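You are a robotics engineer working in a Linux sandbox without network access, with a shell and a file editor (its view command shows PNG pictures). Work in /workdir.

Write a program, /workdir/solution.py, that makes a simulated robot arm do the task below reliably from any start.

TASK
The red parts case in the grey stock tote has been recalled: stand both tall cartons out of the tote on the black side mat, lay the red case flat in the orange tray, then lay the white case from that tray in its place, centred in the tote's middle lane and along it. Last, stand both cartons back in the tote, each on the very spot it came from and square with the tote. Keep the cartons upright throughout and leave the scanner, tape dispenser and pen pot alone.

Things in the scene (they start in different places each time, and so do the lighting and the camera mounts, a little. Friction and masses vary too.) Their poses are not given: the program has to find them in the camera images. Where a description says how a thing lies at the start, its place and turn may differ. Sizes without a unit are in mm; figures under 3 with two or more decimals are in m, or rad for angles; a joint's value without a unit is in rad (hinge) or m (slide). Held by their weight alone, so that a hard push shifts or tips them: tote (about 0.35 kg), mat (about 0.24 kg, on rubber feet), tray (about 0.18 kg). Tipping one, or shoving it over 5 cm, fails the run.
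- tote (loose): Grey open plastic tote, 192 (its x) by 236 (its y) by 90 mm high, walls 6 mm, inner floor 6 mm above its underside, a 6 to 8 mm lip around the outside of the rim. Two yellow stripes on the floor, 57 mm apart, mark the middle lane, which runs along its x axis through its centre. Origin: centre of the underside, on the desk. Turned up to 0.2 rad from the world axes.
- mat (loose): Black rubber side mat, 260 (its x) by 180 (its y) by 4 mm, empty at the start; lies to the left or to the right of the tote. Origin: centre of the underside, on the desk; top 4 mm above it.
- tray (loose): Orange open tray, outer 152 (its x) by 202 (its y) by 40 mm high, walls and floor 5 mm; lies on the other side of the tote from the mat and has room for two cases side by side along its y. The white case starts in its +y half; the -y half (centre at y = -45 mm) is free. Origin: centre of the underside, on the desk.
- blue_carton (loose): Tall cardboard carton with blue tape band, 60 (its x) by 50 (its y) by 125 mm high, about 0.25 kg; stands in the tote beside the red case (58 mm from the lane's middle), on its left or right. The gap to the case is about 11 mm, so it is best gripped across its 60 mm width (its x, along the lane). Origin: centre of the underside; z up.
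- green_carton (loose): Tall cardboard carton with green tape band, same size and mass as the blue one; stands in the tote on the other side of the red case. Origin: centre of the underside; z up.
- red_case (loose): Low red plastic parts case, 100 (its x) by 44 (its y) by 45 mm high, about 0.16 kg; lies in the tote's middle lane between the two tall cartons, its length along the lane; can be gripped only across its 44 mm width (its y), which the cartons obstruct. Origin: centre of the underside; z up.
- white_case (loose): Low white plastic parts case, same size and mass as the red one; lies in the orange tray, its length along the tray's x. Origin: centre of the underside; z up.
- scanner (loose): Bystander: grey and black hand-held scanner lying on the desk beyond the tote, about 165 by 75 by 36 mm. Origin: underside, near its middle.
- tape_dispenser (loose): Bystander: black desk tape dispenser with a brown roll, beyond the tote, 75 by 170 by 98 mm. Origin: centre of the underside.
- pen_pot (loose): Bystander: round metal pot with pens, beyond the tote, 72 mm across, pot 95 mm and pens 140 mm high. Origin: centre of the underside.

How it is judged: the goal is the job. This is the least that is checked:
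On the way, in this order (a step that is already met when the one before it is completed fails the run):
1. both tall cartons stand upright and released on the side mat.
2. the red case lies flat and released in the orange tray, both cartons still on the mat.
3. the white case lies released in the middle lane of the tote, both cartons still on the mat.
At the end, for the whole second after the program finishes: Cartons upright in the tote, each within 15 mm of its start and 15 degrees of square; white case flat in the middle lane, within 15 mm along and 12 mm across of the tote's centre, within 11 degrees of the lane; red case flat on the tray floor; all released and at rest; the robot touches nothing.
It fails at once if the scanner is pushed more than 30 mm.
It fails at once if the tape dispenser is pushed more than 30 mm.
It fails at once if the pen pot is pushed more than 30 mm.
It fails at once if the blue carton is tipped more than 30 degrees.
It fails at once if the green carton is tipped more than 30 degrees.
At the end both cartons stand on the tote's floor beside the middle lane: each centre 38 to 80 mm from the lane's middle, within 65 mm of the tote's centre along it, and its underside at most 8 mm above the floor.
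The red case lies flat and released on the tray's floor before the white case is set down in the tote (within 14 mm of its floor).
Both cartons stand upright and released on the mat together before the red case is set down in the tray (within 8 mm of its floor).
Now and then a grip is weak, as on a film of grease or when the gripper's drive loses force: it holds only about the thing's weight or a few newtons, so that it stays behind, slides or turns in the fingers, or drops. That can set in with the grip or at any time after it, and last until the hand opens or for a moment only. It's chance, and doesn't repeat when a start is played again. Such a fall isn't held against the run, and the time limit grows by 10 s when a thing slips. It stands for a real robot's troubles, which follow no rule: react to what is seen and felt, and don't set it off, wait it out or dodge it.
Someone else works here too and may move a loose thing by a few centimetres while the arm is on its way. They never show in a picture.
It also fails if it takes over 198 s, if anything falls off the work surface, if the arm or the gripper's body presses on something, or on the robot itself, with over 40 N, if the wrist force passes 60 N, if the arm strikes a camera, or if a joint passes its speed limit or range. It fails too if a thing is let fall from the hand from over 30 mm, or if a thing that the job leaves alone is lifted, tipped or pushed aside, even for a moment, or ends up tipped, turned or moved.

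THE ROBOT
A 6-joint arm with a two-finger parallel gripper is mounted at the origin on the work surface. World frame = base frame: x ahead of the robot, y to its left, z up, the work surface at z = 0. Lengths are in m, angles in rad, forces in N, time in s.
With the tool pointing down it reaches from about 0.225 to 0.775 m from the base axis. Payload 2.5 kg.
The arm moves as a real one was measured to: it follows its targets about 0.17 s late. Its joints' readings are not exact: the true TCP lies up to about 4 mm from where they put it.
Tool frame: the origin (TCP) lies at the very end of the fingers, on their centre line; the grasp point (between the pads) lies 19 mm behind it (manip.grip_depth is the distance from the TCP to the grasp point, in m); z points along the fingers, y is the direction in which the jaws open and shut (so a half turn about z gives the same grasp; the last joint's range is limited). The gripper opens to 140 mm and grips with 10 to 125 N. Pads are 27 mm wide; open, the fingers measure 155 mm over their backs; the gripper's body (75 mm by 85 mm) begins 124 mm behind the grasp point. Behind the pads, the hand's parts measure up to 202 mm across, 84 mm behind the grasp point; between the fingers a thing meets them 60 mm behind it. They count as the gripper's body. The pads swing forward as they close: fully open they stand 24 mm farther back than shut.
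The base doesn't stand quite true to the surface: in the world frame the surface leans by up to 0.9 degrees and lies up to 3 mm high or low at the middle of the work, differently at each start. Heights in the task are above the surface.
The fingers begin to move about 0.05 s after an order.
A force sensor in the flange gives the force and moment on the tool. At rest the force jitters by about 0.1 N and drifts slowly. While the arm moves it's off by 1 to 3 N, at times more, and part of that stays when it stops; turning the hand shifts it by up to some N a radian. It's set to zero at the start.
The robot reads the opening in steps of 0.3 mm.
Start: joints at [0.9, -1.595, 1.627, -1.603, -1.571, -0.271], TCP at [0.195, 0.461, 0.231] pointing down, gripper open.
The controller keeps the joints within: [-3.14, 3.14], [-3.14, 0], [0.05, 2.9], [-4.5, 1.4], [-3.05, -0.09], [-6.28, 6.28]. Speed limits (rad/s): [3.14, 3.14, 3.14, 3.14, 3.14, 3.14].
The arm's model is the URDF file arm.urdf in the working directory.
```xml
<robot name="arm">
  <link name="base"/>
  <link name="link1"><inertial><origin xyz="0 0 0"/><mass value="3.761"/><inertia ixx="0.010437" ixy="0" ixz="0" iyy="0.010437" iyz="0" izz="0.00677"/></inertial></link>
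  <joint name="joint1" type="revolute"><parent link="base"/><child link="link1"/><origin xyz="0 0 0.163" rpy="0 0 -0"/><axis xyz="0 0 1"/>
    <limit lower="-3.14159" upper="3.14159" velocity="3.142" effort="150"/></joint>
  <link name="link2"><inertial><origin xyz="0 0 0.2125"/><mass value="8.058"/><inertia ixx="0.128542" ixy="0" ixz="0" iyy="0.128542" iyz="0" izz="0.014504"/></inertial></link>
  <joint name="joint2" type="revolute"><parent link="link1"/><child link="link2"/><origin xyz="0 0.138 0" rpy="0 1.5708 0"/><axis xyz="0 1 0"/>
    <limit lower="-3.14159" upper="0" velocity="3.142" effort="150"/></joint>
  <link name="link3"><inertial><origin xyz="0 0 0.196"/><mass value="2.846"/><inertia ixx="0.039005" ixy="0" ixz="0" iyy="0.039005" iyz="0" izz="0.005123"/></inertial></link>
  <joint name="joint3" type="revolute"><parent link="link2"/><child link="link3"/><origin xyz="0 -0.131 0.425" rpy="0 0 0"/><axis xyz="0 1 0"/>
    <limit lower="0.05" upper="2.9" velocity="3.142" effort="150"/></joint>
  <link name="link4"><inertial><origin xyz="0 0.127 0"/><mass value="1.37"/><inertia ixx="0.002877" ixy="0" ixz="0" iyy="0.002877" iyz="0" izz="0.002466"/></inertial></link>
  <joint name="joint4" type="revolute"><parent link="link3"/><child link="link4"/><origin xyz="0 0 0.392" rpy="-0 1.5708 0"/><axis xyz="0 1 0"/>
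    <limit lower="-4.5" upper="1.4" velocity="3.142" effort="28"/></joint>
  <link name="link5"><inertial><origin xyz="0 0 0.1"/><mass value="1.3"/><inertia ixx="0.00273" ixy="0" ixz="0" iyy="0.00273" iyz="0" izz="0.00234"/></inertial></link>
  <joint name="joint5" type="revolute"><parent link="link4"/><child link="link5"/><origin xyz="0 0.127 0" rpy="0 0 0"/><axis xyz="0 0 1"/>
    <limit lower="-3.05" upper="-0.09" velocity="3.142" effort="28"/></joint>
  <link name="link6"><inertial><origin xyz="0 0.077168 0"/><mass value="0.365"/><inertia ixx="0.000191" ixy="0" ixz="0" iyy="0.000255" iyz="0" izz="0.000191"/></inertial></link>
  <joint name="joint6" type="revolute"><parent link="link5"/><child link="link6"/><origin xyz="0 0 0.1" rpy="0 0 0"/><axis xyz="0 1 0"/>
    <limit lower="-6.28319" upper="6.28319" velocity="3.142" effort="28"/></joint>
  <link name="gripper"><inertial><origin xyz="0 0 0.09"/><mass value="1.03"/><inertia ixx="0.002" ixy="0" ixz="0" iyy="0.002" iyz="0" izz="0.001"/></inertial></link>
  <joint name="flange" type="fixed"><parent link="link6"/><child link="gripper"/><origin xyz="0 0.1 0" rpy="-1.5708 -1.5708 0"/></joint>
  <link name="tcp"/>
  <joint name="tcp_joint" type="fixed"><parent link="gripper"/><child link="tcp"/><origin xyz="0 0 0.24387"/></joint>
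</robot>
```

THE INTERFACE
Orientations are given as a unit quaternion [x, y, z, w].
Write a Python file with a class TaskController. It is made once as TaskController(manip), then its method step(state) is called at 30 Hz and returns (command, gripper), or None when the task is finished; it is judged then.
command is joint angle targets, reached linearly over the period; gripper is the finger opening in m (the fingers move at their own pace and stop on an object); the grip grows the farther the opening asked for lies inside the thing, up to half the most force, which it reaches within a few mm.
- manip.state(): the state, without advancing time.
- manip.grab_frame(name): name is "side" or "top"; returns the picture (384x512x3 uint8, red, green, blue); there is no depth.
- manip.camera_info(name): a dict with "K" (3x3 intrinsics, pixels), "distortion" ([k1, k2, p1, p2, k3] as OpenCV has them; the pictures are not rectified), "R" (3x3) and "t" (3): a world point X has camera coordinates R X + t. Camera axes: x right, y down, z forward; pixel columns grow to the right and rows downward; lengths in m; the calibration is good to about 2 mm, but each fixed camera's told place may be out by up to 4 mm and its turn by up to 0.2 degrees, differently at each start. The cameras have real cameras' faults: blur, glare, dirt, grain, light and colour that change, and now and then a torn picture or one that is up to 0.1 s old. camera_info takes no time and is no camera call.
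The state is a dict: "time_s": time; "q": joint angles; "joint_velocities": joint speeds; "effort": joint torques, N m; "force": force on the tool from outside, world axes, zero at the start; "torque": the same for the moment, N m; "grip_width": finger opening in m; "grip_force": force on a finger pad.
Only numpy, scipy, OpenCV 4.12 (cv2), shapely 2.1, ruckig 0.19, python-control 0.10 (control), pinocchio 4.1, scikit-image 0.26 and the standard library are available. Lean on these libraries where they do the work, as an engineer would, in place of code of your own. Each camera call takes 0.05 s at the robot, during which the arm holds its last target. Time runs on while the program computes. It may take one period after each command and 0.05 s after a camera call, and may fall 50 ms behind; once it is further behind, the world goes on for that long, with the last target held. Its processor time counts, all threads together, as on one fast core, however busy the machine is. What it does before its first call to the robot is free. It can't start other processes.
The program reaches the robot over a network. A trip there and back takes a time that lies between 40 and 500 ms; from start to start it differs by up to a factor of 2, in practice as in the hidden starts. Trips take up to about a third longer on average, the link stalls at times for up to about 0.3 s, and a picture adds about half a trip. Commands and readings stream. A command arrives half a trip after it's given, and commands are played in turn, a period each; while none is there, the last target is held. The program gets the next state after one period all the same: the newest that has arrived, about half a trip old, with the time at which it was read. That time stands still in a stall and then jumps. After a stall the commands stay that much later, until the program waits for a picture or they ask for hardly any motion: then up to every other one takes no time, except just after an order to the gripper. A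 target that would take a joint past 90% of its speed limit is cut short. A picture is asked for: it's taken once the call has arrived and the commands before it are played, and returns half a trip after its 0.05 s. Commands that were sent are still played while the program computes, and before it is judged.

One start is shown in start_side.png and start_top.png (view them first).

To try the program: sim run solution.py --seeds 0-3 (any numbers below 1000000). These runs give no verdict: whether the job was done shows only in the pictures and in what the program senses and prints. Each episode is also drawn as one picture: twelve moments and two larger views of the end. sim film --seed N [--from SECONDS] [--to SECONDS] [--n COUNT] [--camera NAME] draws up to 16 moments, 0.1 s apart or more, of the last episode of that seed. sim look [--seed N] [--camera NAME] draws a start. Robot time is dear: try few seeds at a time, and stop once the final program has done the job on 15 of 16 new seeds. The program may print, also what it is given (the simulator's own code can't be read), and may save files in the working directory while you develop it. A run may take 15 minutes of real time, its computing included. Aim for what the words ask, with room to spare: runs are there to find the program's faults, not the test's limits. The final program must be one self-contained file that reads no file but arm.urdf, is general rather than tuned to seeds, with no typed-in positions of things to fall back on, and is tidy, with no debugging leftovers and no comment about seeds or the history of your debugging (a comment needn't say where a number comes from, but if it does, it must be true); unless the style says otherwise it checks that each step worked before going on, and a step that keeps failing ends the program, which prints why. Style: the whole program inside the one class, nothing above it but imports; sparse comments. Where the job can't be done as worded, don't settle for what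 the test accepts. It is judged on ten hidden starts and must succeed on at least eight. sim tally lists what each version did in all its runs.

View /workdir/start_side.png

View /workdir/start_top.png

```bash
cd /workdir; ls -la; sim --help; sim run --help; sim look --help; sim film --help; nproc; python3 -V
```

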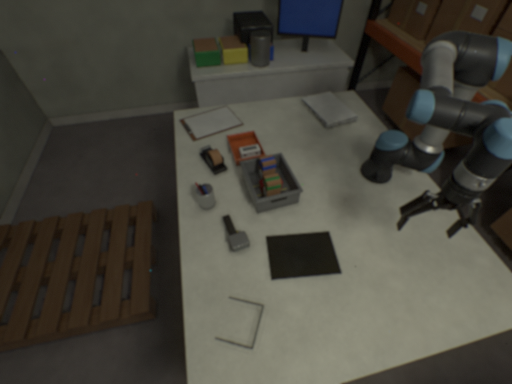

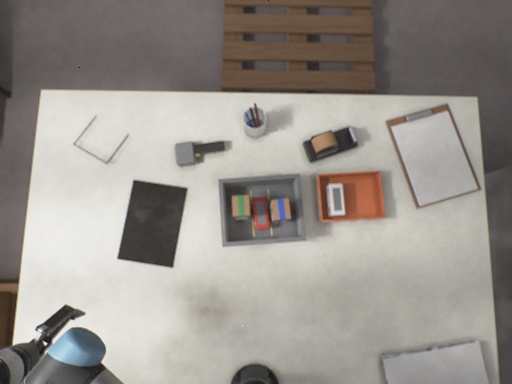

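```text
total 452
drwxr-xr-x  3 agent agent   4096 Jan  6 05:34 .
drwxr-xr-x 23 root  root    4096 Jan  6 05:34 ..
-rw-r--r--  1 agent agent   2854 Jan  1  1970 arm.urdf
drwxr-xr-x  2 agent agent   4096 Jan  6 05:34 pics
-rw-r--r--  1 agent agent 207471 Jan  1  1970 start_side.png
-rw-r--r--  1 agent agent 237224 Jan  1  1970 start_top.png
usage: sim [-h] {run,look,film,tally} ...

positional arguments:
  {run,look,film,tally}

options:
  -h, --help            show this help message and exit
usage: sim run [-h] [--seeds SEEDS] [--film] program

positional arguments:
  program

options:
  -h, --help     show this help message and exit
  --seeds SEEDS
  --film
usage: sim look [-h] [--seed SEED] [--camera CAMERA]

options:
  -h, --help       show this help message and exit
  --seed SEED
  --camera CAMERA
usage: sim film [-h] [--seed SEED] [--from START] [--to STOP] [--n N]
                [--camera CAMERA]

options:
  -h, --help       show this help message and exit
  --seed SEED
  --from START
  --to STOP
  --n N
  --camera CAMERA
4
Python 3.13.15
```

```bash
cd /workdir; ls pics; for s in 1 2 3; do sim look --seed $s; done; ls pics; sim tally; cat arm.urdf | head -5; python3 -c "import cv2, pinocchio, ruckig, matplotlib; print('ok')"
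```

```text
picture: /workdir/pics/look_1.png
picture: /workdir/pics/look_2.png
picture: /workdir/pics/look_3.png
look_1.png
look_2.png
look_3.png
no runs yet
<robot name="arm">
  <link name="base"/>
  <link name="link1"><inertial><origin xyz="0 0 0"/><mass value="3.761"/><inertia ixx="0.010437" ixy="0" ixz="0" iyy="0.010437" iyz="0" izz="0.00677"/></inertial></link>
  <joint name="joint1" type="revolute"><parent link="base"/><child link="link1"/><origin xyz="0 0 0.163" rpy="0 0 -0"/><axis xyz="0 0 1"/>
    <limit lower="-3.14159" upper="3.14159" velocity="3.142" effort="150"/></joint>
ok
```

View /workdir/pics/look_1.png

View /workdir/pics/look_2.png

View /workdir/pics/look_3.png

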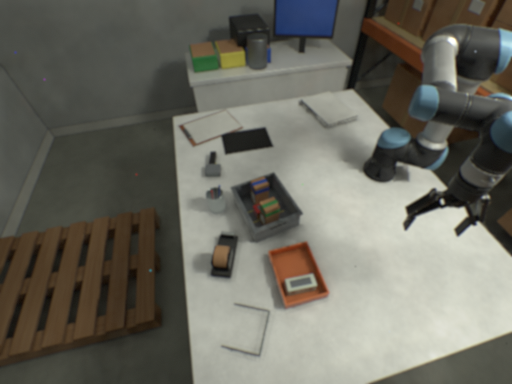

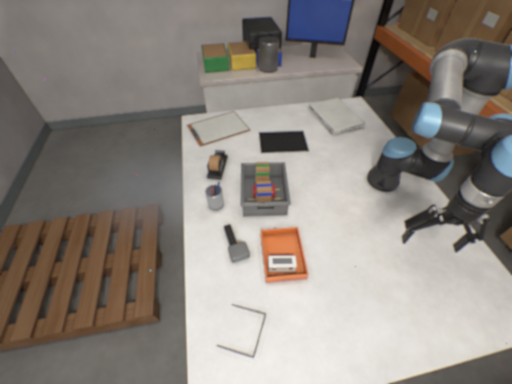

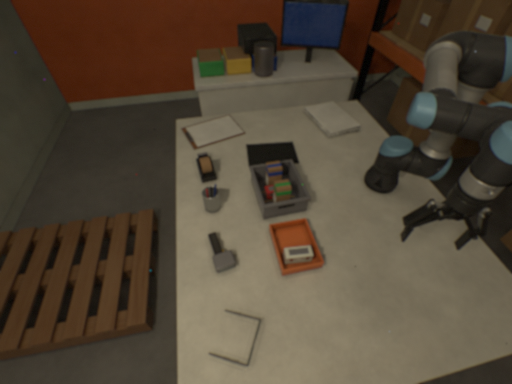

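```bash
cd /workdir; mkdir -p data; cat > probe.py <<'E'
import numpy as np, pickle, hashlib, time
class TaskController:
    def __init__(s, m):
        s.m=m; s.n=0
    def step(s, st):
        m=s.m
        d={'info':{c:m.camera_info(c) for c in('top','side')},'top':[],'side':[],'st':st}
        ts=[]
        for i in range(3):
            for c in('top','side'):
                d[c].append(m.grab_frame(c)); ts.append(round(m.state()['time_s'],3))
        print(ts, st, m.grip_depth, [a for a in dir(m) if a[0]!='_'])
        print(d['info'])
        h=hashlib.md5(np.array(d['info']['top']['t']).tobytes()).hexdigest()[:6]
        print('id',h)
        pickle.dump(d,open(f'data/p_{h}.pkl','wb'))
        return None
E
time sim run probe.py --seeds 0-1; ls data pics
```

```text
seed 0: ran (2.52 s)
  peaks (forces smoothed over 0.04 s; joint_speed as a share of its limit): {'wrist_N': 0.02, 'joint_speed': 0.0}
  printed:
    [0.15, 0.358, 0.558, 0.758, 0.967, 1.167] {'time_s': 0.0, 'q': array([ 0.8997  , -1.5945  ,  1.6272  , -1.6035  , -1.5708  , -0.271308]), 'joint_velocities': array([ 0.00104377, -0.00066366, -0.00234269, -0.00111353, -0.00191517,
            0.00019679]), 'effort': array([-2.10933472e-02, -2.29447483e+01, -2.36860127e+01, -2.62767486e+00,
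           -1.79972584e-02,  2.03928897e-03]), 'force': array([0., 0., 0.]), 'torque': array([-3.04452123e-05, -4.28373864e-04,  2.59127805e-04]), 'grip_force': 0.0, 'grip_width': 0.139932} 0.0188 ['MotionError', 'camera_info', 'grab_frame', 'grip_depth', 'state']
    {'top': {'K': array([[369.616     ,   0.        , 258.42266667],
           [  0.        , 369.728     , 193.20133333],
           [  0.        ,   0.        ,   1.        ]]), 'distortion': array([ 5.900e-03, -4.444e-02, -1.500e-04, -7.000e-05,  3.001e-02]), 'R': array([[-0.00587979, -0.99996224, -0.00639861],
           [-0.98418836,  0.00691957, -0.17698981],
           [ 0.17702741,  0.00525677, -0.98419188]]), 't': array([0.00551684, 0.59541159, 1.0761014 ])}, 'side': {'K': array([[265.82857143,   0.        , 259.61428571],
           [  0.        , 265.82857143, 192.64285714],
           [  0.        ,   0.        ,   1.        ]]), 'distortion': array([-0.0238,  0.    ,  0.    ,  0.    ,  0.    ]), 'R': array([[-0.97660979,  0.21443697,  0.0158144 ],
           [ 0.15302273,  0.7448102 , -0.64949351],
           [-0.15105415, -0.63188176, -0.76020266]]), 't': array([ 0.58457003, -0.06706012,  1.26339124])}}
    id 3685b0
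seed 1: ran (2.77 s)
  peaks (forces smoothed over 0.04 s; joint_speed as a share of its limit): {'wrist_N': 0.05, 'joint_speed': 0.0}
  printed:
    [0.175, 0.433, 0.667, 0.925, 1.158, 1.4] {'time_s': 0.0, 'q': array([ 0.8997  , -1.5945  ,  1.6272  , -1.6035  , -1.5708  , -0.271296]), 'joint_velocities': array([-0.00028174,  0.00052074, -0.00274046,  0.00025944,  0.00268297,
            0.00201636]), 'effort': array([-3.47977742e-01, -2.23176028e+01, -2.37219835e+01, -2.65488378e+00,
           -1.95518518e-02,  4.78669026e-03]), 'force': array([0., 0., 0.]), 'torque': array([0.0049651 , 0.00330987, 0.0018709 ]), 'grip_force': 0.0, 'grip_width': 0.139932} 0.0188 ['MotionError', 'camera_info', 'grab_frame', 'grip_depth', 'state']
    {'top': {'K': array([[369.616     ,   0.        , 258.42266667],
           [  0.        , 369.728     , 193.20133333],
           [  0.        ,   0.        ,   1.        ]]), 'distortion': array([ 5.900e-03, -4.444e-02, -1.500e-04, -7.000e-05,  3.001e-02]), 'R': array([[-0.01994761, -0.9997989 , -0.00206248],
           [-0.98469002,  0.02000338, -0.17316303],
           [ 0.17316947, -0.00142328, -0.98489101]]), 't': array([0.02657793, 0.59409212, 1.10063524])}, 'side': {'K': array([[265.82857143,   0.        , 259.61428571],
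           [  0.        , 265.82857143, 192.64285714],
           [  0.        ,   0.        ,   1.        ]]), 'distortion': array([-0.0238,  0.    ,  0.    ,  0.    ,  0.    ]), 'R': array([[-0.96819885,  0.25016716, -0.00271711],
           [ 0.19109052,  0.73246284, -0.65343906],
           [-0.16147881, -0.63317816, -0.75697425]]), 't': array([ 0.57362639, -0.10102869,  1.28755257])}}
    id c765f8
2 run
data:
p_3685b0.pkl
p_c765f8.pkl

pics:
look_1.png
look_2.png
look_3.png

real	0m4.003s
user	0m0.022s
sys	0m0.009s
```

```bash
cd /workdir; sim run probe.py --seeds 2-15 | grep -E "^seed|id |^    \[0" | cut -c1-70 | paste - - - > data/ids.txt; cat data/ids.txt
cat > v.py <<'E'
import pickle,glob,cv2,numpy as np
ids=['3685b0','c765f8']+[l.split()[-1] for l in open('data/ids.txt')]
for i,h in enumerate(ids):
    d=pickle.load(open(f'data/p_{h}.pkl','rb')); pickle.dump(d,open(f'data/s{i}.pkl','wb'))
ims=[]
for i in range(16):
    d=pickle.load(open(f'data/s{i}.pkl','rb'))
    ims.append(d['top'][0][70:310,80:440])
M=np.vstack([np.hstack(ims[r*4:r*4+4]) for r in range(4)])
cv2.imwrite('pics/m.png',M[...,::-1])
d=pickle.load(open(f'data/s0.pkl','rb'))
a=cv2.resize(d['top'][0][150:270,200:400],None,fx=7,fy=7,interpolation=cv2.INTER_CUBIC)
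cv2.imwrite('pics/z.png',a[...,::-1])
E
python3 v.py; rm data/p_*
```

View /workdir/pics/m.png

View /workdir/pics/z.png

```text
seed 2: ran (3.02 s)	    [0.2, 0.5, 0.783, 1.067, 1.358, 1.642] {'time_s': 0.0, 'q': array(	    id 45f196
seed 3: ran (2.41 s)	    [0.142, 0.325, 0.517, 0.7, 0.883, 1.067] {'time_s': 0.0, 'q': arra	    id ece1cc
seed 4: ran (2.66 s)	    [0.167, 0.392, 0.625, 0.85, 1.075, 1.3] {'time_s': 0.0, 'q': array	    id 1992a8
seed 5: ran (2.41 s)	    [0.142, 0.325, 0.508, 0.7, 0.883, 1.067] {'time_s': 0.0, 'q': arra	    id ea5cc8
seed 6: ran (2.66 s)	    [0.167, 0.392, 0.617, 0.842, 1.075, 1.3] {'time_s': 0.0, 'q': arra	    id 4c1943
seed 7: ran (2.39 s)	    [0.142, 0.325, 0.5, 0.683, 0.867, 1.05] {'time_s': 0.0, 'q': array	    id 7601a3
seed 8: ran (2.88 s)	    [0.2, 0.458, 0.733, 0.992, 1.258, 1.508] {'time_s': 0.0, 'q': arra	    id 299061
seed 9: ran (3.04 s)	    [0.208, 0.5, 0.783, 1.075, 1.367, 1.667] {'time_s': 0.0, 'q': arra	    id ce713a
seed 10: ran (2.39 s)	    [0.142, 0.325, 0.5, 0.683, 0.867, 1.05] {'time_s': 0.0, 'q': array	    id 397477
seed 11: ran (2.38 s)	    [0.142, 0.317, 0.492, 0.675, 0.858, 1.042] {'time_s': 0.0, 'q': ar	    id 2d7790
seed 12: ran (2.92 s)	    [0.2, 0.467, 0.742, 1.0, 1.275, 1.542] {'time_s': 0.0, 'q': array(	    id c97a77
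seed 13: ran (2.42 s)	    [0.142, 0.325, 0.517, 0.7, 0.883, 1.075] {'time_s': 0.0, 'q': arra	    id 9ab0bf
seed 14: ran (2.78 s)	    [0.183, 0.425, 0.675, 0.925, 1.167, 1.417] {'time_s': 0.0, 'q': ar	    id 7263f6
seed 15: ran (2.38 s)	    [0.142, 0.317, 0.5, 0.675, 0.858, 1.033] {'time_s': 0.0, 'q': arra	    id 1eb74f
```

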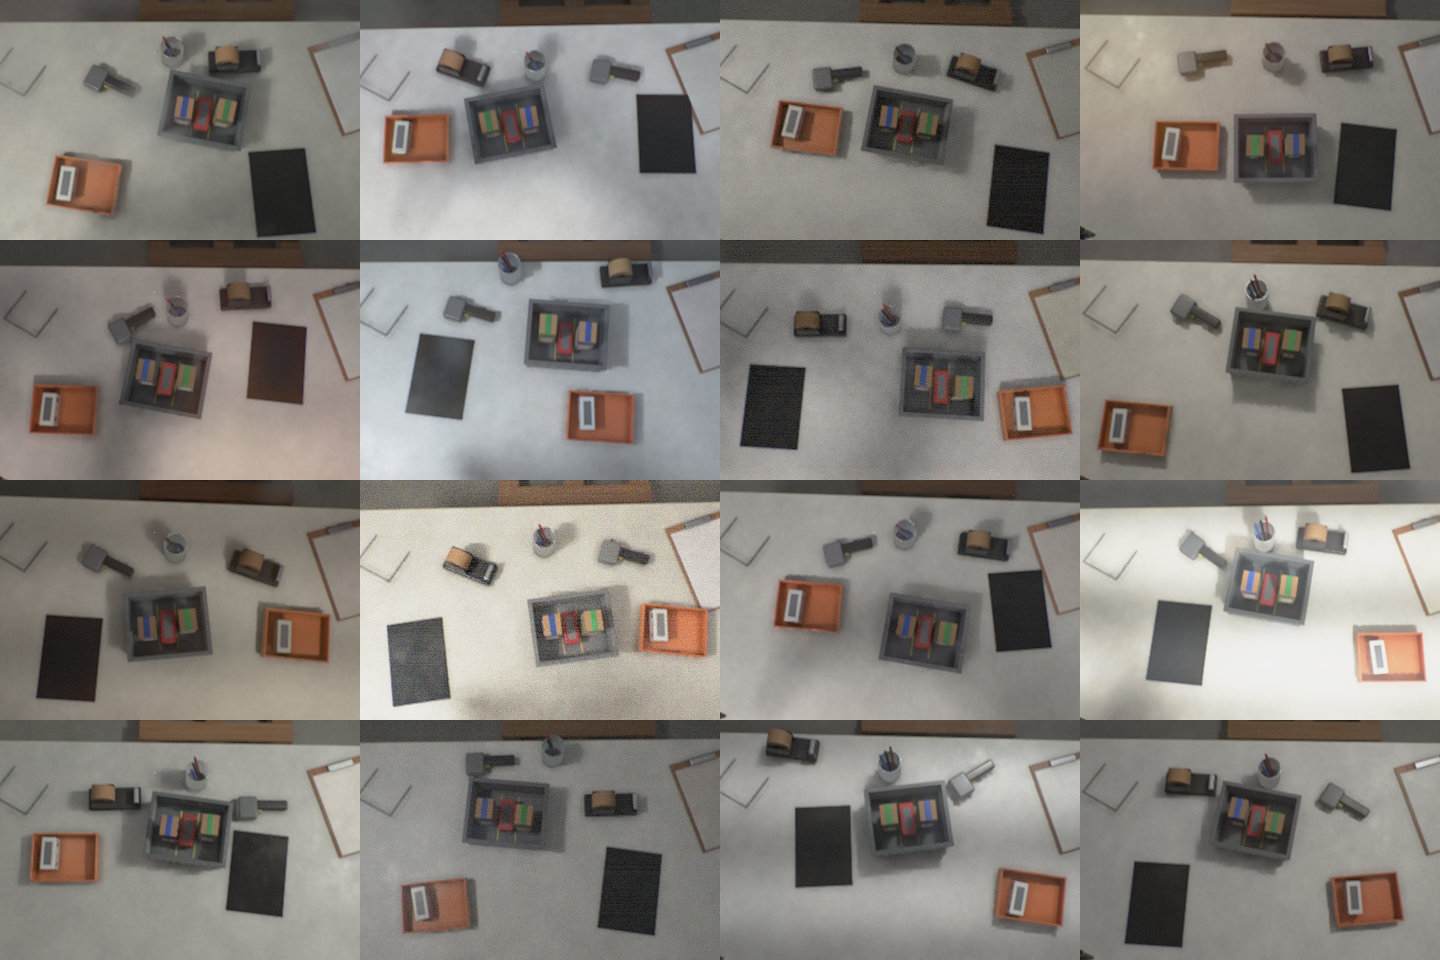

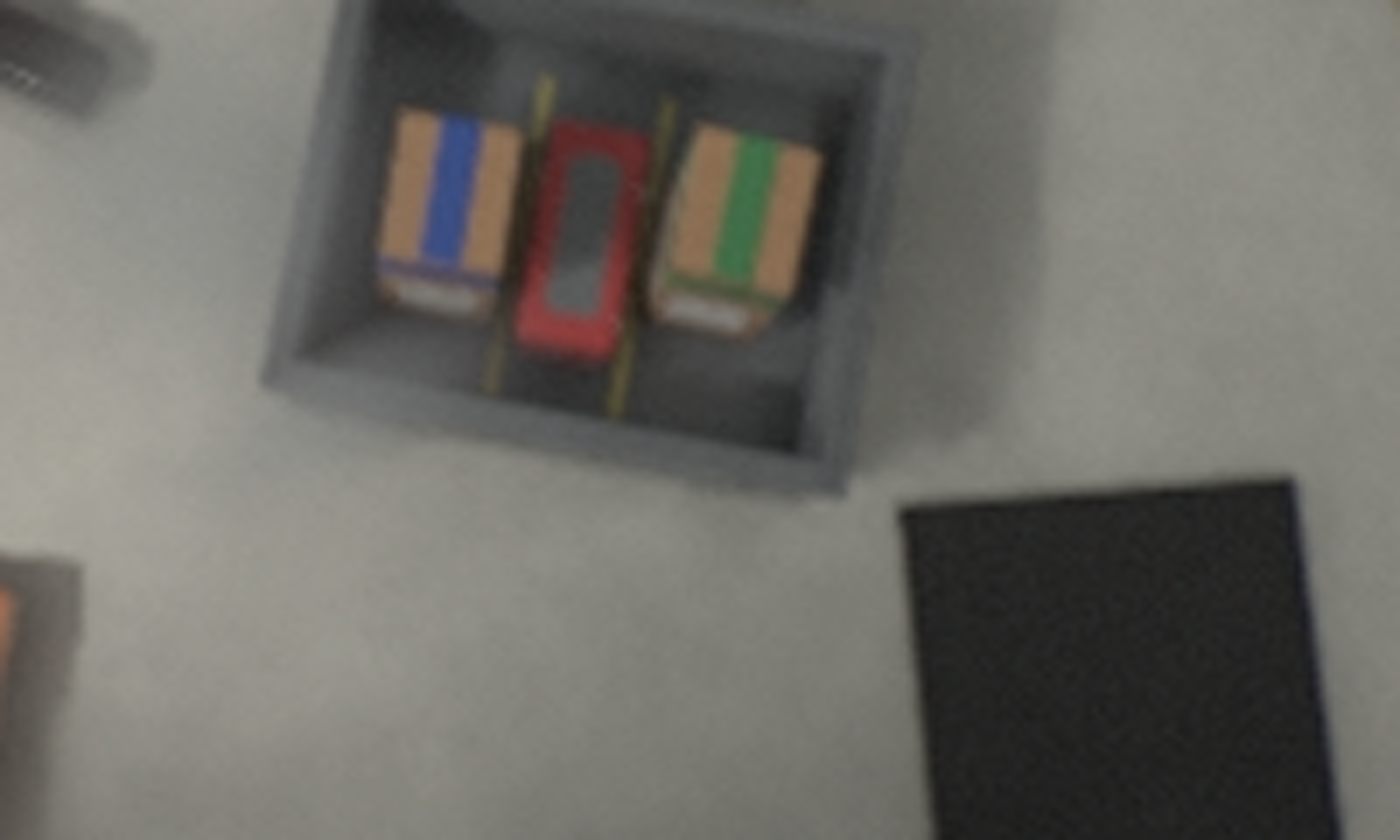

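```bash
cd /workdir; cat > v.py <<'E'
import pickle,glob,cv2,numpy as np
def L(i): return pickle.load(open(f'data/s{i}.pkl','rb'))
def z(i,c,x,y,w,h,k):
    a=np.mean(L(i)[c],0)[y:y+h,x:x+w]; a=(a/np.percentile(a,99.5)).clip(0,1)**0.8*255
    return cv2.resize(a.astype('uint8'),None,fx=k,fy=k,interpolation=cv2.INTER_CUBIC)[...,::-1]
cv2.imwrite('pics/z.png',np.vstack([np.hstack([z(3,'top',140,170,190,95,4),z(9,'top',240,170,190,95,4)]),np.hstack([z(11,'top',210,130,190,95,4),z(2,'top',120,145,190,95,4)]),np.hstack([z(13,'top',110,110,190,95,4),z(6,'top',250,170,190,95,4)])]))
cv2.imwrite('pics/z2.png',np.hstack([z(1,'side',200,120,140,200,5),z(2,'side',200,120,140,200,5)]))
for c in ('top','side'):
  for i in range(3):
    I=L(i)['info'][c]; print(c,-I['R'].T@I['t'])
E
python3 v.py
```

View /workdir/pics/z.png

View /workdir/pics/z2.png

```text
top [ 0.39553015 -0.00426018  1.16450735]
top [0.39493033 0.01625525 1.18693537]
top [0.38673981 0.02083782 1.18661834]
side [0.77199903 0.72290751 0.90763364]
side [0.7826025  0.74574745 0.91018665]
side [0.76452463 0.73793256 0.94208917]
```

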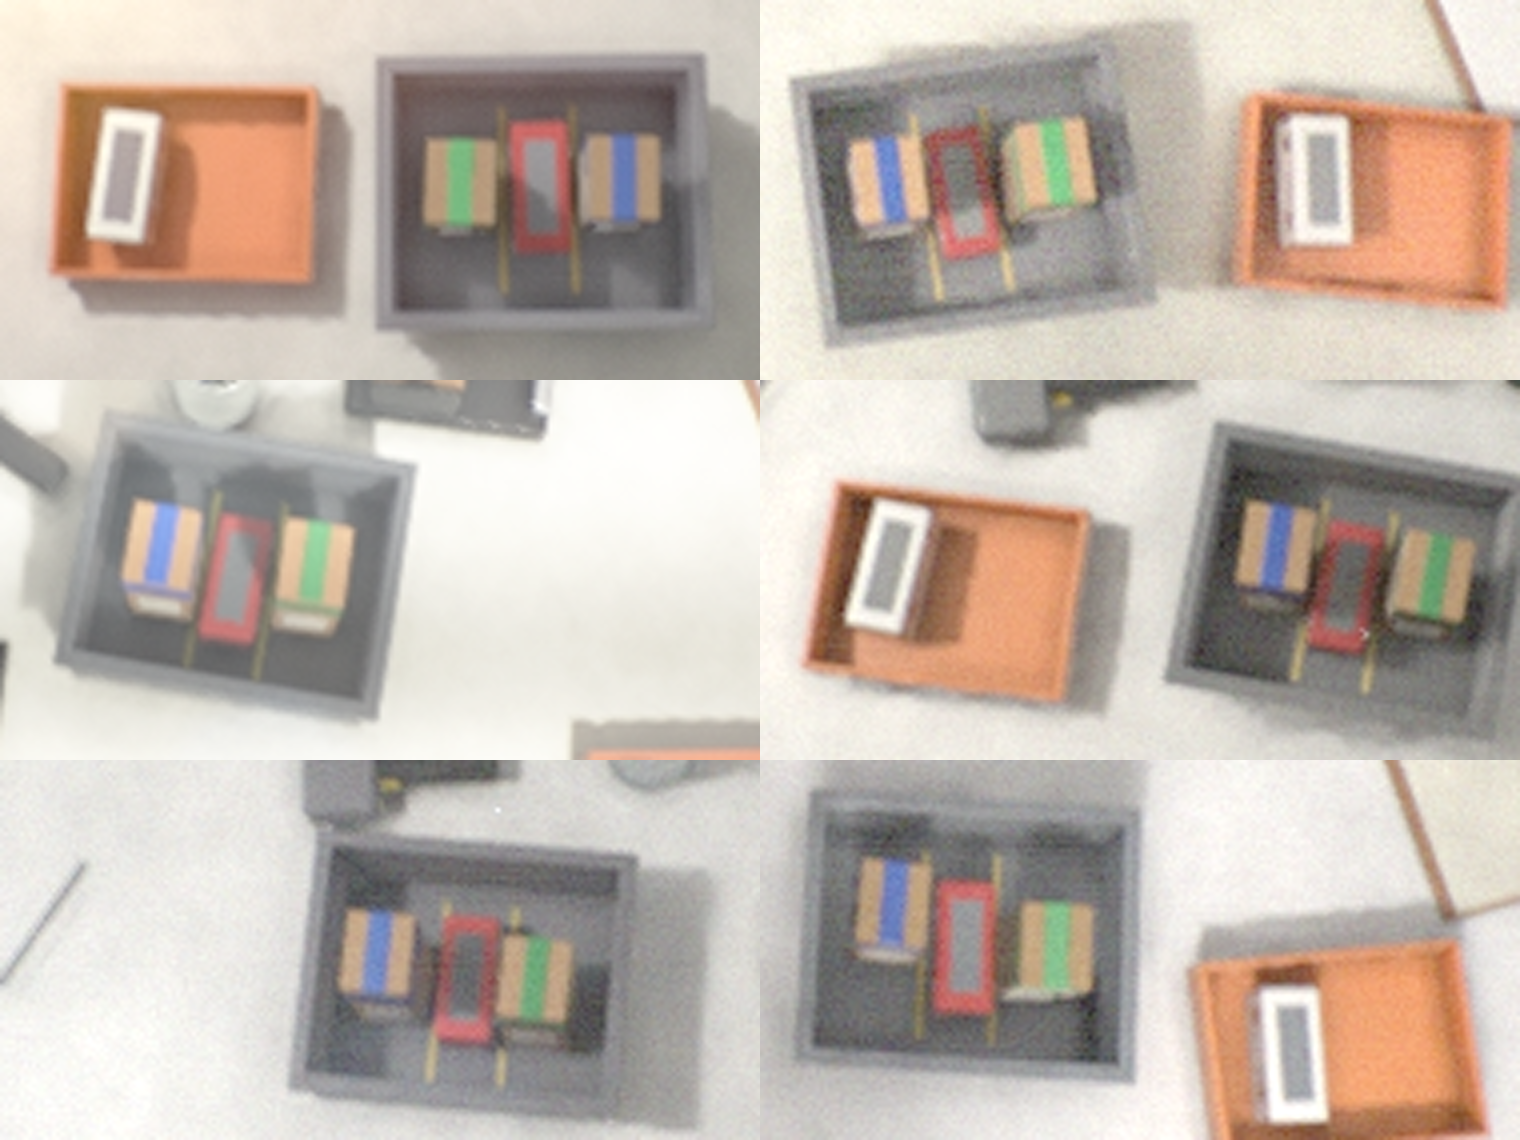

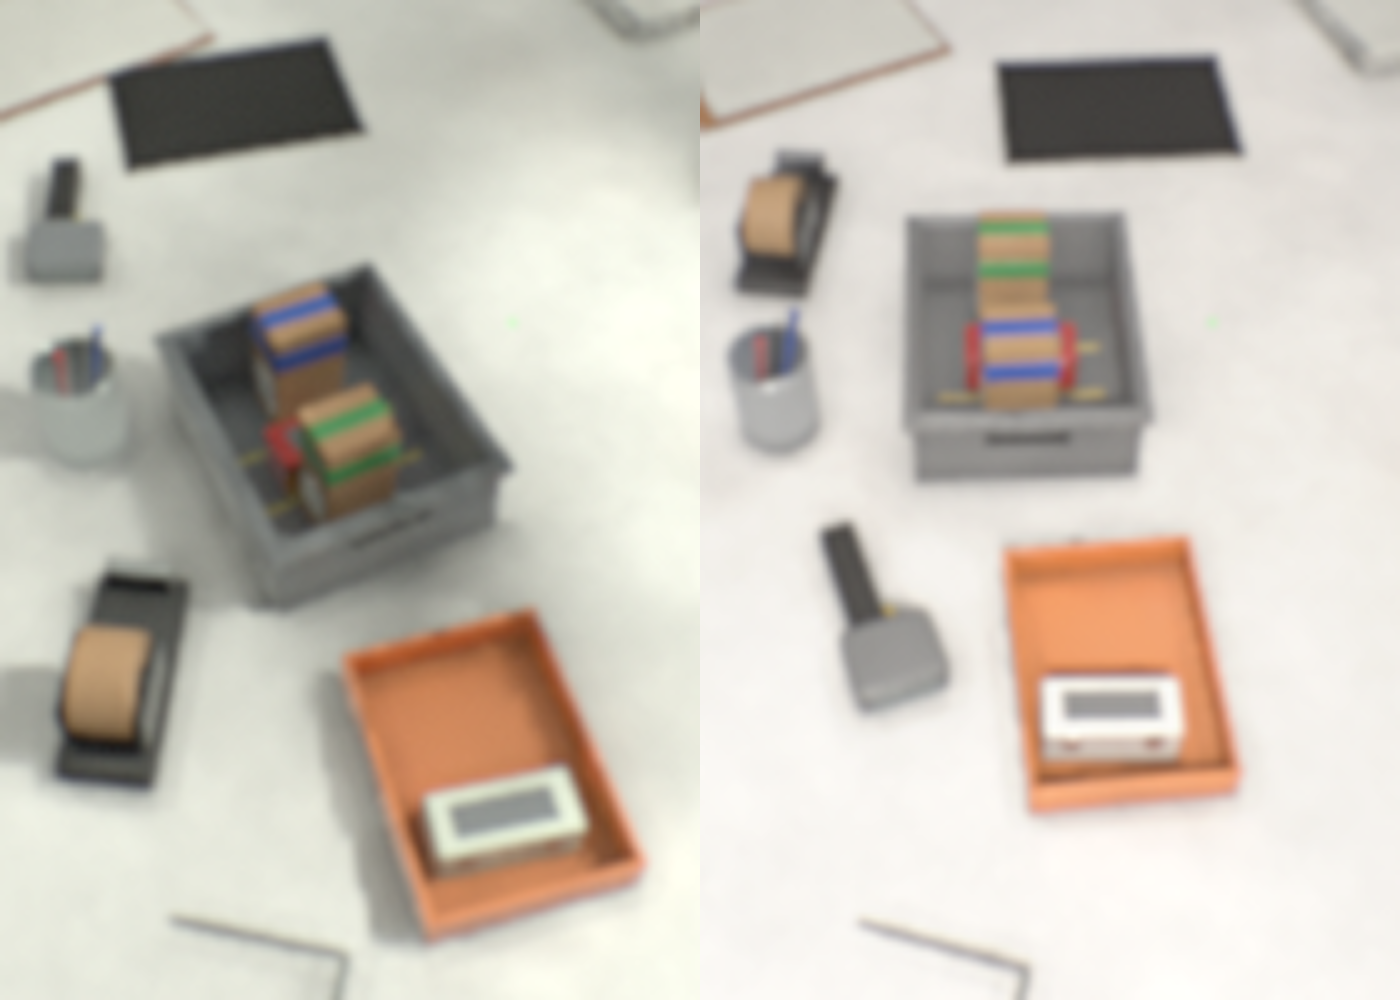

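```bash
cd /workdir; cat > per.py <<'E'
import numpy as np, cv2, pickle, time
from scipy.spatial.transform import Rotation
def rz(a): return Rotation.from_euler('z',np.atleast_1d(a)).as_matrix()
def view(d,c):
    I=d['info'][c]; K=I['K']; P=K@np.c_[I['R'],I['t']]
    img=np.median(d[c],0).astype(np.float32)
    img=cv2.undistort(img,K,I['distortion'])
    g=np.stack(np.meshgrid(np.linspace(.25,.75,30),np.linspace(-.5,.5,40),[0],[1]),-1).reshape(-1,4)@P.T
    uv=(g[:,:2]/g[:,2:]).astype(int)
    img/=np.median(img[uv[:,1],uv[:,0]],0)
    return dict(img=img,P=P,eye=-I['R'].T@I['t'])
def ortho(v,x,y,yaw,z,hx,hy,res=.0005):
    a,b=np.meshgrid(np.arange(-hx,hx,res),np.arange(-hy,hy,res))
    X=np.stack([x+a*np.cos(yaw)-b*np.sin(yaw),y+a*np.sin(yaw)+b*np.cos(yaw),a*0+z,a*0+1],-1)@v['P'].T
    return cv2.remap(v['img'],(X[...,:2]/X[...,2:]).astype('f4'),None,cv2.INTER_CUBIC)
def rect(hx,hy,z,cx,cy,y0=0,step=10):
    out=[]
    for s in(-1,1):
        if cy is not None:
            n=max(2,round(2*hx/step))
            for t in (np.arange(n)+.5)/n*2-1: out.append([t*hx,y0+s*hy,z,0,s,0,*cy])
        if cx is not None:
            n=max(2,round(2*hy/step))
            for t in (np.arange(n)+.5)/n*2-1: out.append([s*hx,y0+t*hy,z,s,0,0,*cx])
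    return out
A=np.array
card=A([2,1,-2.]);lum=A([1,1,1.])/3
def carton(c,e): return rect(30,9,125,e,c,step=7)+rect(30,8,125,card,None,17)+rect(30,8,125,card,None,-17)+rect(30,25,125,None,card*.7,step=15)
M={'blue':carton(A([-1.,0,1]),A([-1,-1,2.5])),'green':carton(A([-1.5,1.5,0]),A([-2,4,-1.5])),
 'red':rect(35,11,45,A([-2.5,2.5,0]),A([-2.5,2.5,0]))+rect(50,22,45,A([2.5,-4,1.5]),A([2.5,-4,1.5])),
 'white':rect(35,11,45,-lum*3,-lum*3)+rect(50,22,45,A([0,0,2.]),A([0,0,2.])),
 'mat':rect(130,90,4,-lum*3,-lum*3,step=20),
 'tray':rect(76,101,40,A([3,0,-3]),A([3,0,-3]),step=15),
 'tote':rect(103,125,90,-lum*4,-lum*4,step=16)+rect(90,112,90,-lum*6,-lum*6,step=30)+rect(75,3,6,None,A([4,4,-8]),28.5)+rect(75,3,6,None,A([4,4,-8]),-28.5)}
M={k:A(m,float) for k,m in M.items()}
Z=dict(blue=.006,green=.006,red=.006,white=.005,mat=0,tray=0,tote=0)
def score(v,m,pos,R,d):
    p=np.concatenate([m[:,:3]*1e-3-d*m[:,3:6],m[:,:3]*1e-3+d*m[:,3:6]])
    P=v['P']
    a=(p@(P[:,:3]@R).transpose(0,2,1)).astype('f4').reshape(1,-1,3); b=(pos@P[:,:3].T+P[:,3]).astype('f4')[:,None]
    w=a[...,2]+b[...,2]
    s=cv2.remap(v['img'],(a[...,0]+b[...,0])/w,(a[...,1]+b[...,1])/w,cv2.INTER_LINEAR).reshape(len(pos),len(R),2,len(m),3)
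    return np.tanh(np.einsum('pamc,mc->pam',s[:,:,0]-s[:,:,1],m[:,6:].astype('f4'))).mean(-1)
def grid(c,r,st):
    t=np.arange(-r,r+1e-9,st); return c+np.stack(np.meshgrid(t,t,[0]),-1).reshape(-1,3)
def fit(v,n,pos,yaws):
    m=M[n]
    s=score(v,m[::2],pos,rz(yaws),.006); i,j=np.unravel_index(s.argmax(),s.shape); p,a=pos[i],yaws[j]
    for st,da,d in((.003,.04,.004),(.001,.015,.003),(.0004,.005,.003)):
        ps=grid(p,3*st,st); ys=a+da*np.arange(-3,4)
        s=score(v,m,ps,rz(ys),d); i,j=np.unravel_index(s.argmax(),s.shape); p,a=ps[i],ys[j]
    return p,a,s.max()
if __name__=='__main__':
  O={n:[] for n in M}; res={}
  for i in range(16):
    d=pickle.load(open(f'data/s{i}.pkl','rb')); v=view(d,'top'); w=view(d,'side')
    t=time.time(); out=f'{i}'
    for n in M:
        big=n in('mat','tray','tote')
        st=.01 if big else .007
        pos=np.stack(np.meshgrid(np.arange(.28,.75,st),np.arange(-.5,.5,st),[Z[n]]),-1).reshape(-1,3)
        p,a,s=fit(v,n,pos,np.arange(-.3,.31,.1 if big else .15))
        p2,a2,s2=fit(w,n,grid(p,.05,.006),a+np.arange(-2,3)*.1)
        res[i,n]=(p,a)
        print(i,n,(p[:2]*1e3).round(1),round(a,3),round(s,2),'| side',((p2-p)[:2]*1e3).round(1),round(a2-a,3),round(s2,2))
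        h=(.15,.15) if big else (.07,.05)
        O[n].append(ortho(v,*p[:2],a,p[2]+M[n][0,2]*1e-3,*h))
    print(time.time()-t)
  pickle.dump((O,res),open('data/O.pkl','wb'))
E
python3 per.py | sort -k2,2 -s
```

```text
0.22253990173339844
0.19171833992004395
0.20802044868469238
0.20594477653503418
0.20637989044189453
0.19574332237243652
0.19031405448913574
0.19885826110839844
0.19737911224365234
0.18824172019958496
0.19297075271606445
0.19318437576293945
0.18916702270507812
0.19523191452026367
0.1898212432861328
0.18976664543151855
0 blue [629. -15.] -0.17 0.56 | side [-6. -0.] -0.015 0.34
1 blue [600.6  43. ] 0.145 0.48 | side [ 3.4 -4. ] 0.025 0.31
2 blue [604.   33.6] -0.13 0.49 | side [2.  5.6] -0.03 0.27
3 blue [505.4 -80. ] 0.025 0.46 | side [-0.6  4.6] 0.0 0.27
4 blue [566.  116.6] -0.145 0.49 | side [1.4 0.4] 0.06 0.3
5 blue [ 664.4 -139. ] -0.095 0.48 | side [4. 4.] -0.005 0.24
6 blue [555.6 -70.4] -0.085 0.46 | side [-0.6 -0. ] 0.02 0.24
7 blue [649.4  46.6] -0.07 0.5 | side [ 2.2 -0.6] -0.015 0.28
8 blue [513.  89.] 0.085 0.44 | side [-3. -4.] -0.01 0.28
9 blue [525.6 -27.6] 0.09 0.5 | side [-2.   4.6] -0.015 0.3
10 blue [502.6 -25. ] -0.165 0.43 | side [-2.   4.4] 0.065 0.22
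11 blue [645.  48.] -0.185 0.49 | side [ 8.4 -1. ] -0.005 0.27
12 blue [631.4  35.6] -0.135 0.53 | side [ 1.  -2.4] 0.01 0.29
13 blue [686.6 172.6] -0.105 0.47 | side [-5. -2.] 0.035 0.33
14 blue [662.6 -76. ] 0.125 0.52 | side [ 3.  -4.6] -0.015 0.27
15 blue [671.6  88.4] -0.2 0.5 | side [0.4 2. ] 0.005 0.26
0 green [ 620.6 -135. ] -0.235 0.51 | side [-5.  1.] -0.025 0.27
1 green [591.4 161. ] 0.215 0.45 | side [ 3.  -5.6] -0.005 0.33
2 green [583.6 -82. ] -0.175 0.45 | side [3.6 6.6] -0.01 0.23
3 green [498.6  37.4] -0.02 0.5 | side [0.2 4. ] 0.005 0.33
4 green [550.   -3.4] -0.165 0.45 | side [ 3. -0.] 0.005 0.29
5 green [690.4 -23. ] -0.09 0.47 | side [2.6 1. ] -0.005 0.31
6 green [ 525.4 -186.4] -0.04 0.48 | side [0.4 0. ] -0.03 0.24
7 green [647.4 -70.6] -0.14 0.47 | side [2.4 1. ] 0.0 0.3
8 green [538. -27.] 0.15 0.47 | side [-2.6 -4. ] 0.005 0.25
9 green [ 535. -148.] 0.085 0.53 | side [-0.2  5.4] 0.0 0.24
10 green [ 485. -144.] -0.175 0.45 | side [-0.4  4.4] 0.025 0.23
11 green [631.4 -65. ] -0.155 0.44 | side [ 8.4 -0. ] -0.02 0.26
12 green [637. -84.] -0.11 0.55 | side [ 1.  -3.6] 0.005 0.28
13 green [665.  57.] -0.13 0.43 | side [-3.2 -1.6] 0.045 0.32
14 green [648.6  37.6] 0.145 0.52 | side [ 4.  -4.6] -0.035 0.33
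15 green [630. -20.] -0.18 0.43 | side [-0.6  3. ] -0.01 0.12
0 mat [ 389.  -313.4] 0.065 0.85 | side [-2.6  2.6] -0.005 0.48
1 mat [ 564. -394.] -0.02 0.84 | side [ 2.4 -6.4] 0.0 0.56
2 mat [ 404.4 -379.6] -0.135 0.87 | side [ 6.6 13.8] -0.01 0.51
3 mat [ 455.6 -311.4] -0.105 0.84 | side [0.8 9.2] -0.02 0.42
4 mat [ 615.6 -300. ] -0.095 0.91 | side [4.6 3. ] 0.005 0.69
5 mat [559.6 319.6] -0.14 0.89 | side [-0.4 -1.6] 0.005 0.76
6 mat [467.  396.4] -0.05 0.92 | side [2.4 2. ] 0.0 0.85
7 mat [ 407.4 -337.6] 0.095 0.88 | side [4.4 5. ] 0.005 0.57
8 mat [422.6 331.4] -0.04 0.89 | side [-3.  -3.4] 0.0 0.77
9 mat [436.4 395. ] 0.12 0.92 | side [-3.  4.] 0.015 0.86
10 mat [ 570.4 -394.4] 0.1 0.87 | side [1.4 8. ] 0.01 0.51
11 mat [478. 280.] -0.11 0.81 | side [8.6 2. ] -0.005 0.73
12 mat [ 510.  -248.4] -0.12 0.92 | side [ 1.6 -3. ] 0.01 0.48
13 mat [ 444.  -275.4] -0.15 0.88 | side [-5.6 -1.4] 0.0 0.62
14 mat [568.6 246.6] 0.07 0.87 | side [ 4.4 -2.4] -0.01 0.71
15 mat [392. 345.] -0.045 0.87 | side [-1.6  0.6] 0.0 0.65
0 red [626.4 -73.6] -0.19 0.62 | side [-1.  32.8] 0.0 0.2
1 red [589. 102.] 0.205 0.57 | side [ 6. -4.] -0.01 0.2
2 red [588.  -20.4] -0.165 0.47 | side [11.  38.6] -0.02 0.22
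3 red [505. -23.] 0.055 0.58 | side [ 4.  -1.6] 0.22 0.22
4 red [551.4  57. ] -0.165 0.67 | side [ 1.6 -0. ] 0.005 0.28
5 red [666.6 -78.6] -0.085 0.53 | side [ 5.6 35.6] 0.015 0.21
6 red [ 532.  -130.4] -0.03 0.64 | side [  1.  -18.8] -0.005 0.14
7 red [641.4 -10.4] -0.135 0.68 | side [ 2.4 -6.2] 0.115 0.25
8 red [523.4  29.4] 0.095 0.62 | side [-1.4 -4.4] 0.04 0.14
9 red [525. -87.] 0.125 0.48 | side [-2.4 40.2] -0.22 0.09
10 red [489.4 -83.4] -0.14 0.55 | side [ 5.6 39. ] -0.08 0.11
11 red [637.6  -8.6] -0.19 0.48 | side [ 7. -8.] 0.12 0.15
12 red [638. -22.] -0.155 0.53 | side [  2. -15.] 0.35 0.14
13 red [685.  114.6] -0.085 0.48 | side [-5.4 -0.2] 0.0 0.3
14 red [655. -20.] 0.15 0.59 | side [  7.6 -11.8] 0.195 0.18
15 red [653.6  35.4] -0.175 0.55 | side [ 0.  -1.4] -0.035 0.15
0 tote [616.4 -65. ] -0.065 0.27 | side [  9.4 -13. ] -0.135 0.23
1 tote [591.4 102.6] 0.175 0.45 | side [ 6.  -4.4] 0.0 0.27
2 tote [588.2 -21.6] -0.16 0.48 | side [3.6 4.8] -0.005 0.33
3 tote [497.6 -22.4] 0.03 0.42 | side [-2.4 52.4] -0.15 0.14
4 tote [532.6  59. ] -0.18 0.44 | side [17. -1.] 0.015 0.36
5 tote [669. -80.] -0.09 0.4 | side [6.6 1. ] -0.01 0.24
6 tote [ 537.  -128.4] -0.045 0.59 | side [ 0.6 -4.8] 0.01 0.27
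7 tote [644. -11.] -0.11 0.38 | side [ 2.4 -0. ] 0.005 0.26
8 tote [528.4  31. ] 0.12 0.43 | side [ 1.  -2.8] -0.02 0.21
9 tote [521.4 -89.4] 0.115 0.51 | side [1.4 2.4] 0.01 0.21
10 tote [486. -82.] -0.14 0.49 | side [-0.4  3. ] 0.0 0.25
11 tote [640.4  -9.6] -0.19 0.32 | side [10.2 -1. ] -0.005 0.28
12 tote [621.4  -7.4] -0.14 0.28 | side [17.  35.2] -0.03 0.21
13 tote [679.4 112. ] -0.095 0.5 | side [-1.4  1.8] -0.01 0.3
14 tote [650.4 -20. ] 0.15 0.31 | side [ 4.  -3.8] -0.005 0.2
15 tote [649.4  36. ] -0.185 0.39 | side [-3.   3.8] 0.005 0.23
0 tray [413.6 289.4] -0.155 0.71 | side [-4.   5.4] 0.005 0.57
1 tray [556.6 399.4] 0.01 0.68 | side [ 5.6 -2.6] 0.005 0.7
2 tray [583.4 292.6] -0.105 0.69 | side [3. 9.] 0.005 0.64
3 tray [504.6 254.4] 0.005 0.74 | side [3. 8.] -0.01 0.64
4 tray [451.6 377.6] -0.015 0.68 | side [2.6 2.4] 0.005 0.57
5 tray [ 421.4 -179. ] -0.085 0.7 | side [ 9.  29.4] -0.005 0.42
6 tray [ 457.  -419.4] 0.1 0.7 | side [ 2. 11.] -0.01 0.4
7 tray [387.6 399. ] -0.065 0.63 | side [2.6 1.4] 0.005 0.54
8 tray [ 507.4 -373. ] -0.075 0.68 | side [-1.  -1.4] -0.01 0.39
9 tray [ 510.  -411.6] -0.13 0.65 | side [ 3.4 16.4] 0.0 0.38
10 tray [563.6 284. ] -0.05 0.7 | side [-2.4  5.6] 0.0 0.58
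11 tray [ 424. -382.] -0.005 0.59 | side [10.4  4.8] 0.005 0.4
12 tray [550.6 356.6] 0.02 0.66 | side [1. 4.] 0.0 0.65
13 tray [403.  337.4] 0.095 0.58 | side [-4.  0.] 0.02 0.57
14 tray [ 420.6 -405.4] -0.125 0.63 | side [4.6 2. ] -0.01 0.36
15 tray [ 416.  -307.6] 0.105 0.66 | side [ 6.  16.6] -0.01 0.36
0 white [418.4 340.4] -0.12 0.88 | side [-7. -5.] 0.01 0.68
1 white [561.6 445.8] -0.06 0.75 | side [ 4.6 -6.6] 0.01 0.67
2 white [599.6 336.4] -0.175 0.81 | side [0.4 1.6] -0.01 0.62
3 white [507.  299.6] -0.085 0.82 | side [0.6 4. ] -0.015 0.64
4 white [452. 423.] -0.04 0.79 | side [ 0.4 -0.6] 0.005 0.72
5 white [ 433. -138.] -0.01 0.75 | side [4.  1.2] 0.0 0.29
6 white [ 453.  -379.4] 0.04 0.79 | side [-0.4  1.6] -0.01 0.29
7 white [391.4 444. ] -0.03 0.77 | side [ 0.  -1.4] -0.01 0.63
8 white [ 503.  -329.6] -0.05 0.75 | side [-2.4 -5.4] 0.005 0.27
9 white [ 527. -367.] -0.055 0.7 | side [-0.4  8. ] 0.02 0.26
10 white [561.6 327.6] -0.085 0.82 | side [-3.   2.6] 0.005 0.65
11 white [ 425.  -340.6] 0.07 0.61 | side [8.8 0. ] 0.02 0.3
12 white [560.6 404.6] -0.01 0.73 | side [0.  1.4] 0.015 0.67
13 white [411. 379.] 0.185 0.73 | side [-6.4 -5. ] 0.0 0.63
14 white [ 415.  -363.4] -0.2 0.76 | side [ 4.8 -2.6] -0.01 0.21
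15 white [ 419. -265.] 0.045 0.77 | side [0.6 7. ] 0.005 0.33
```

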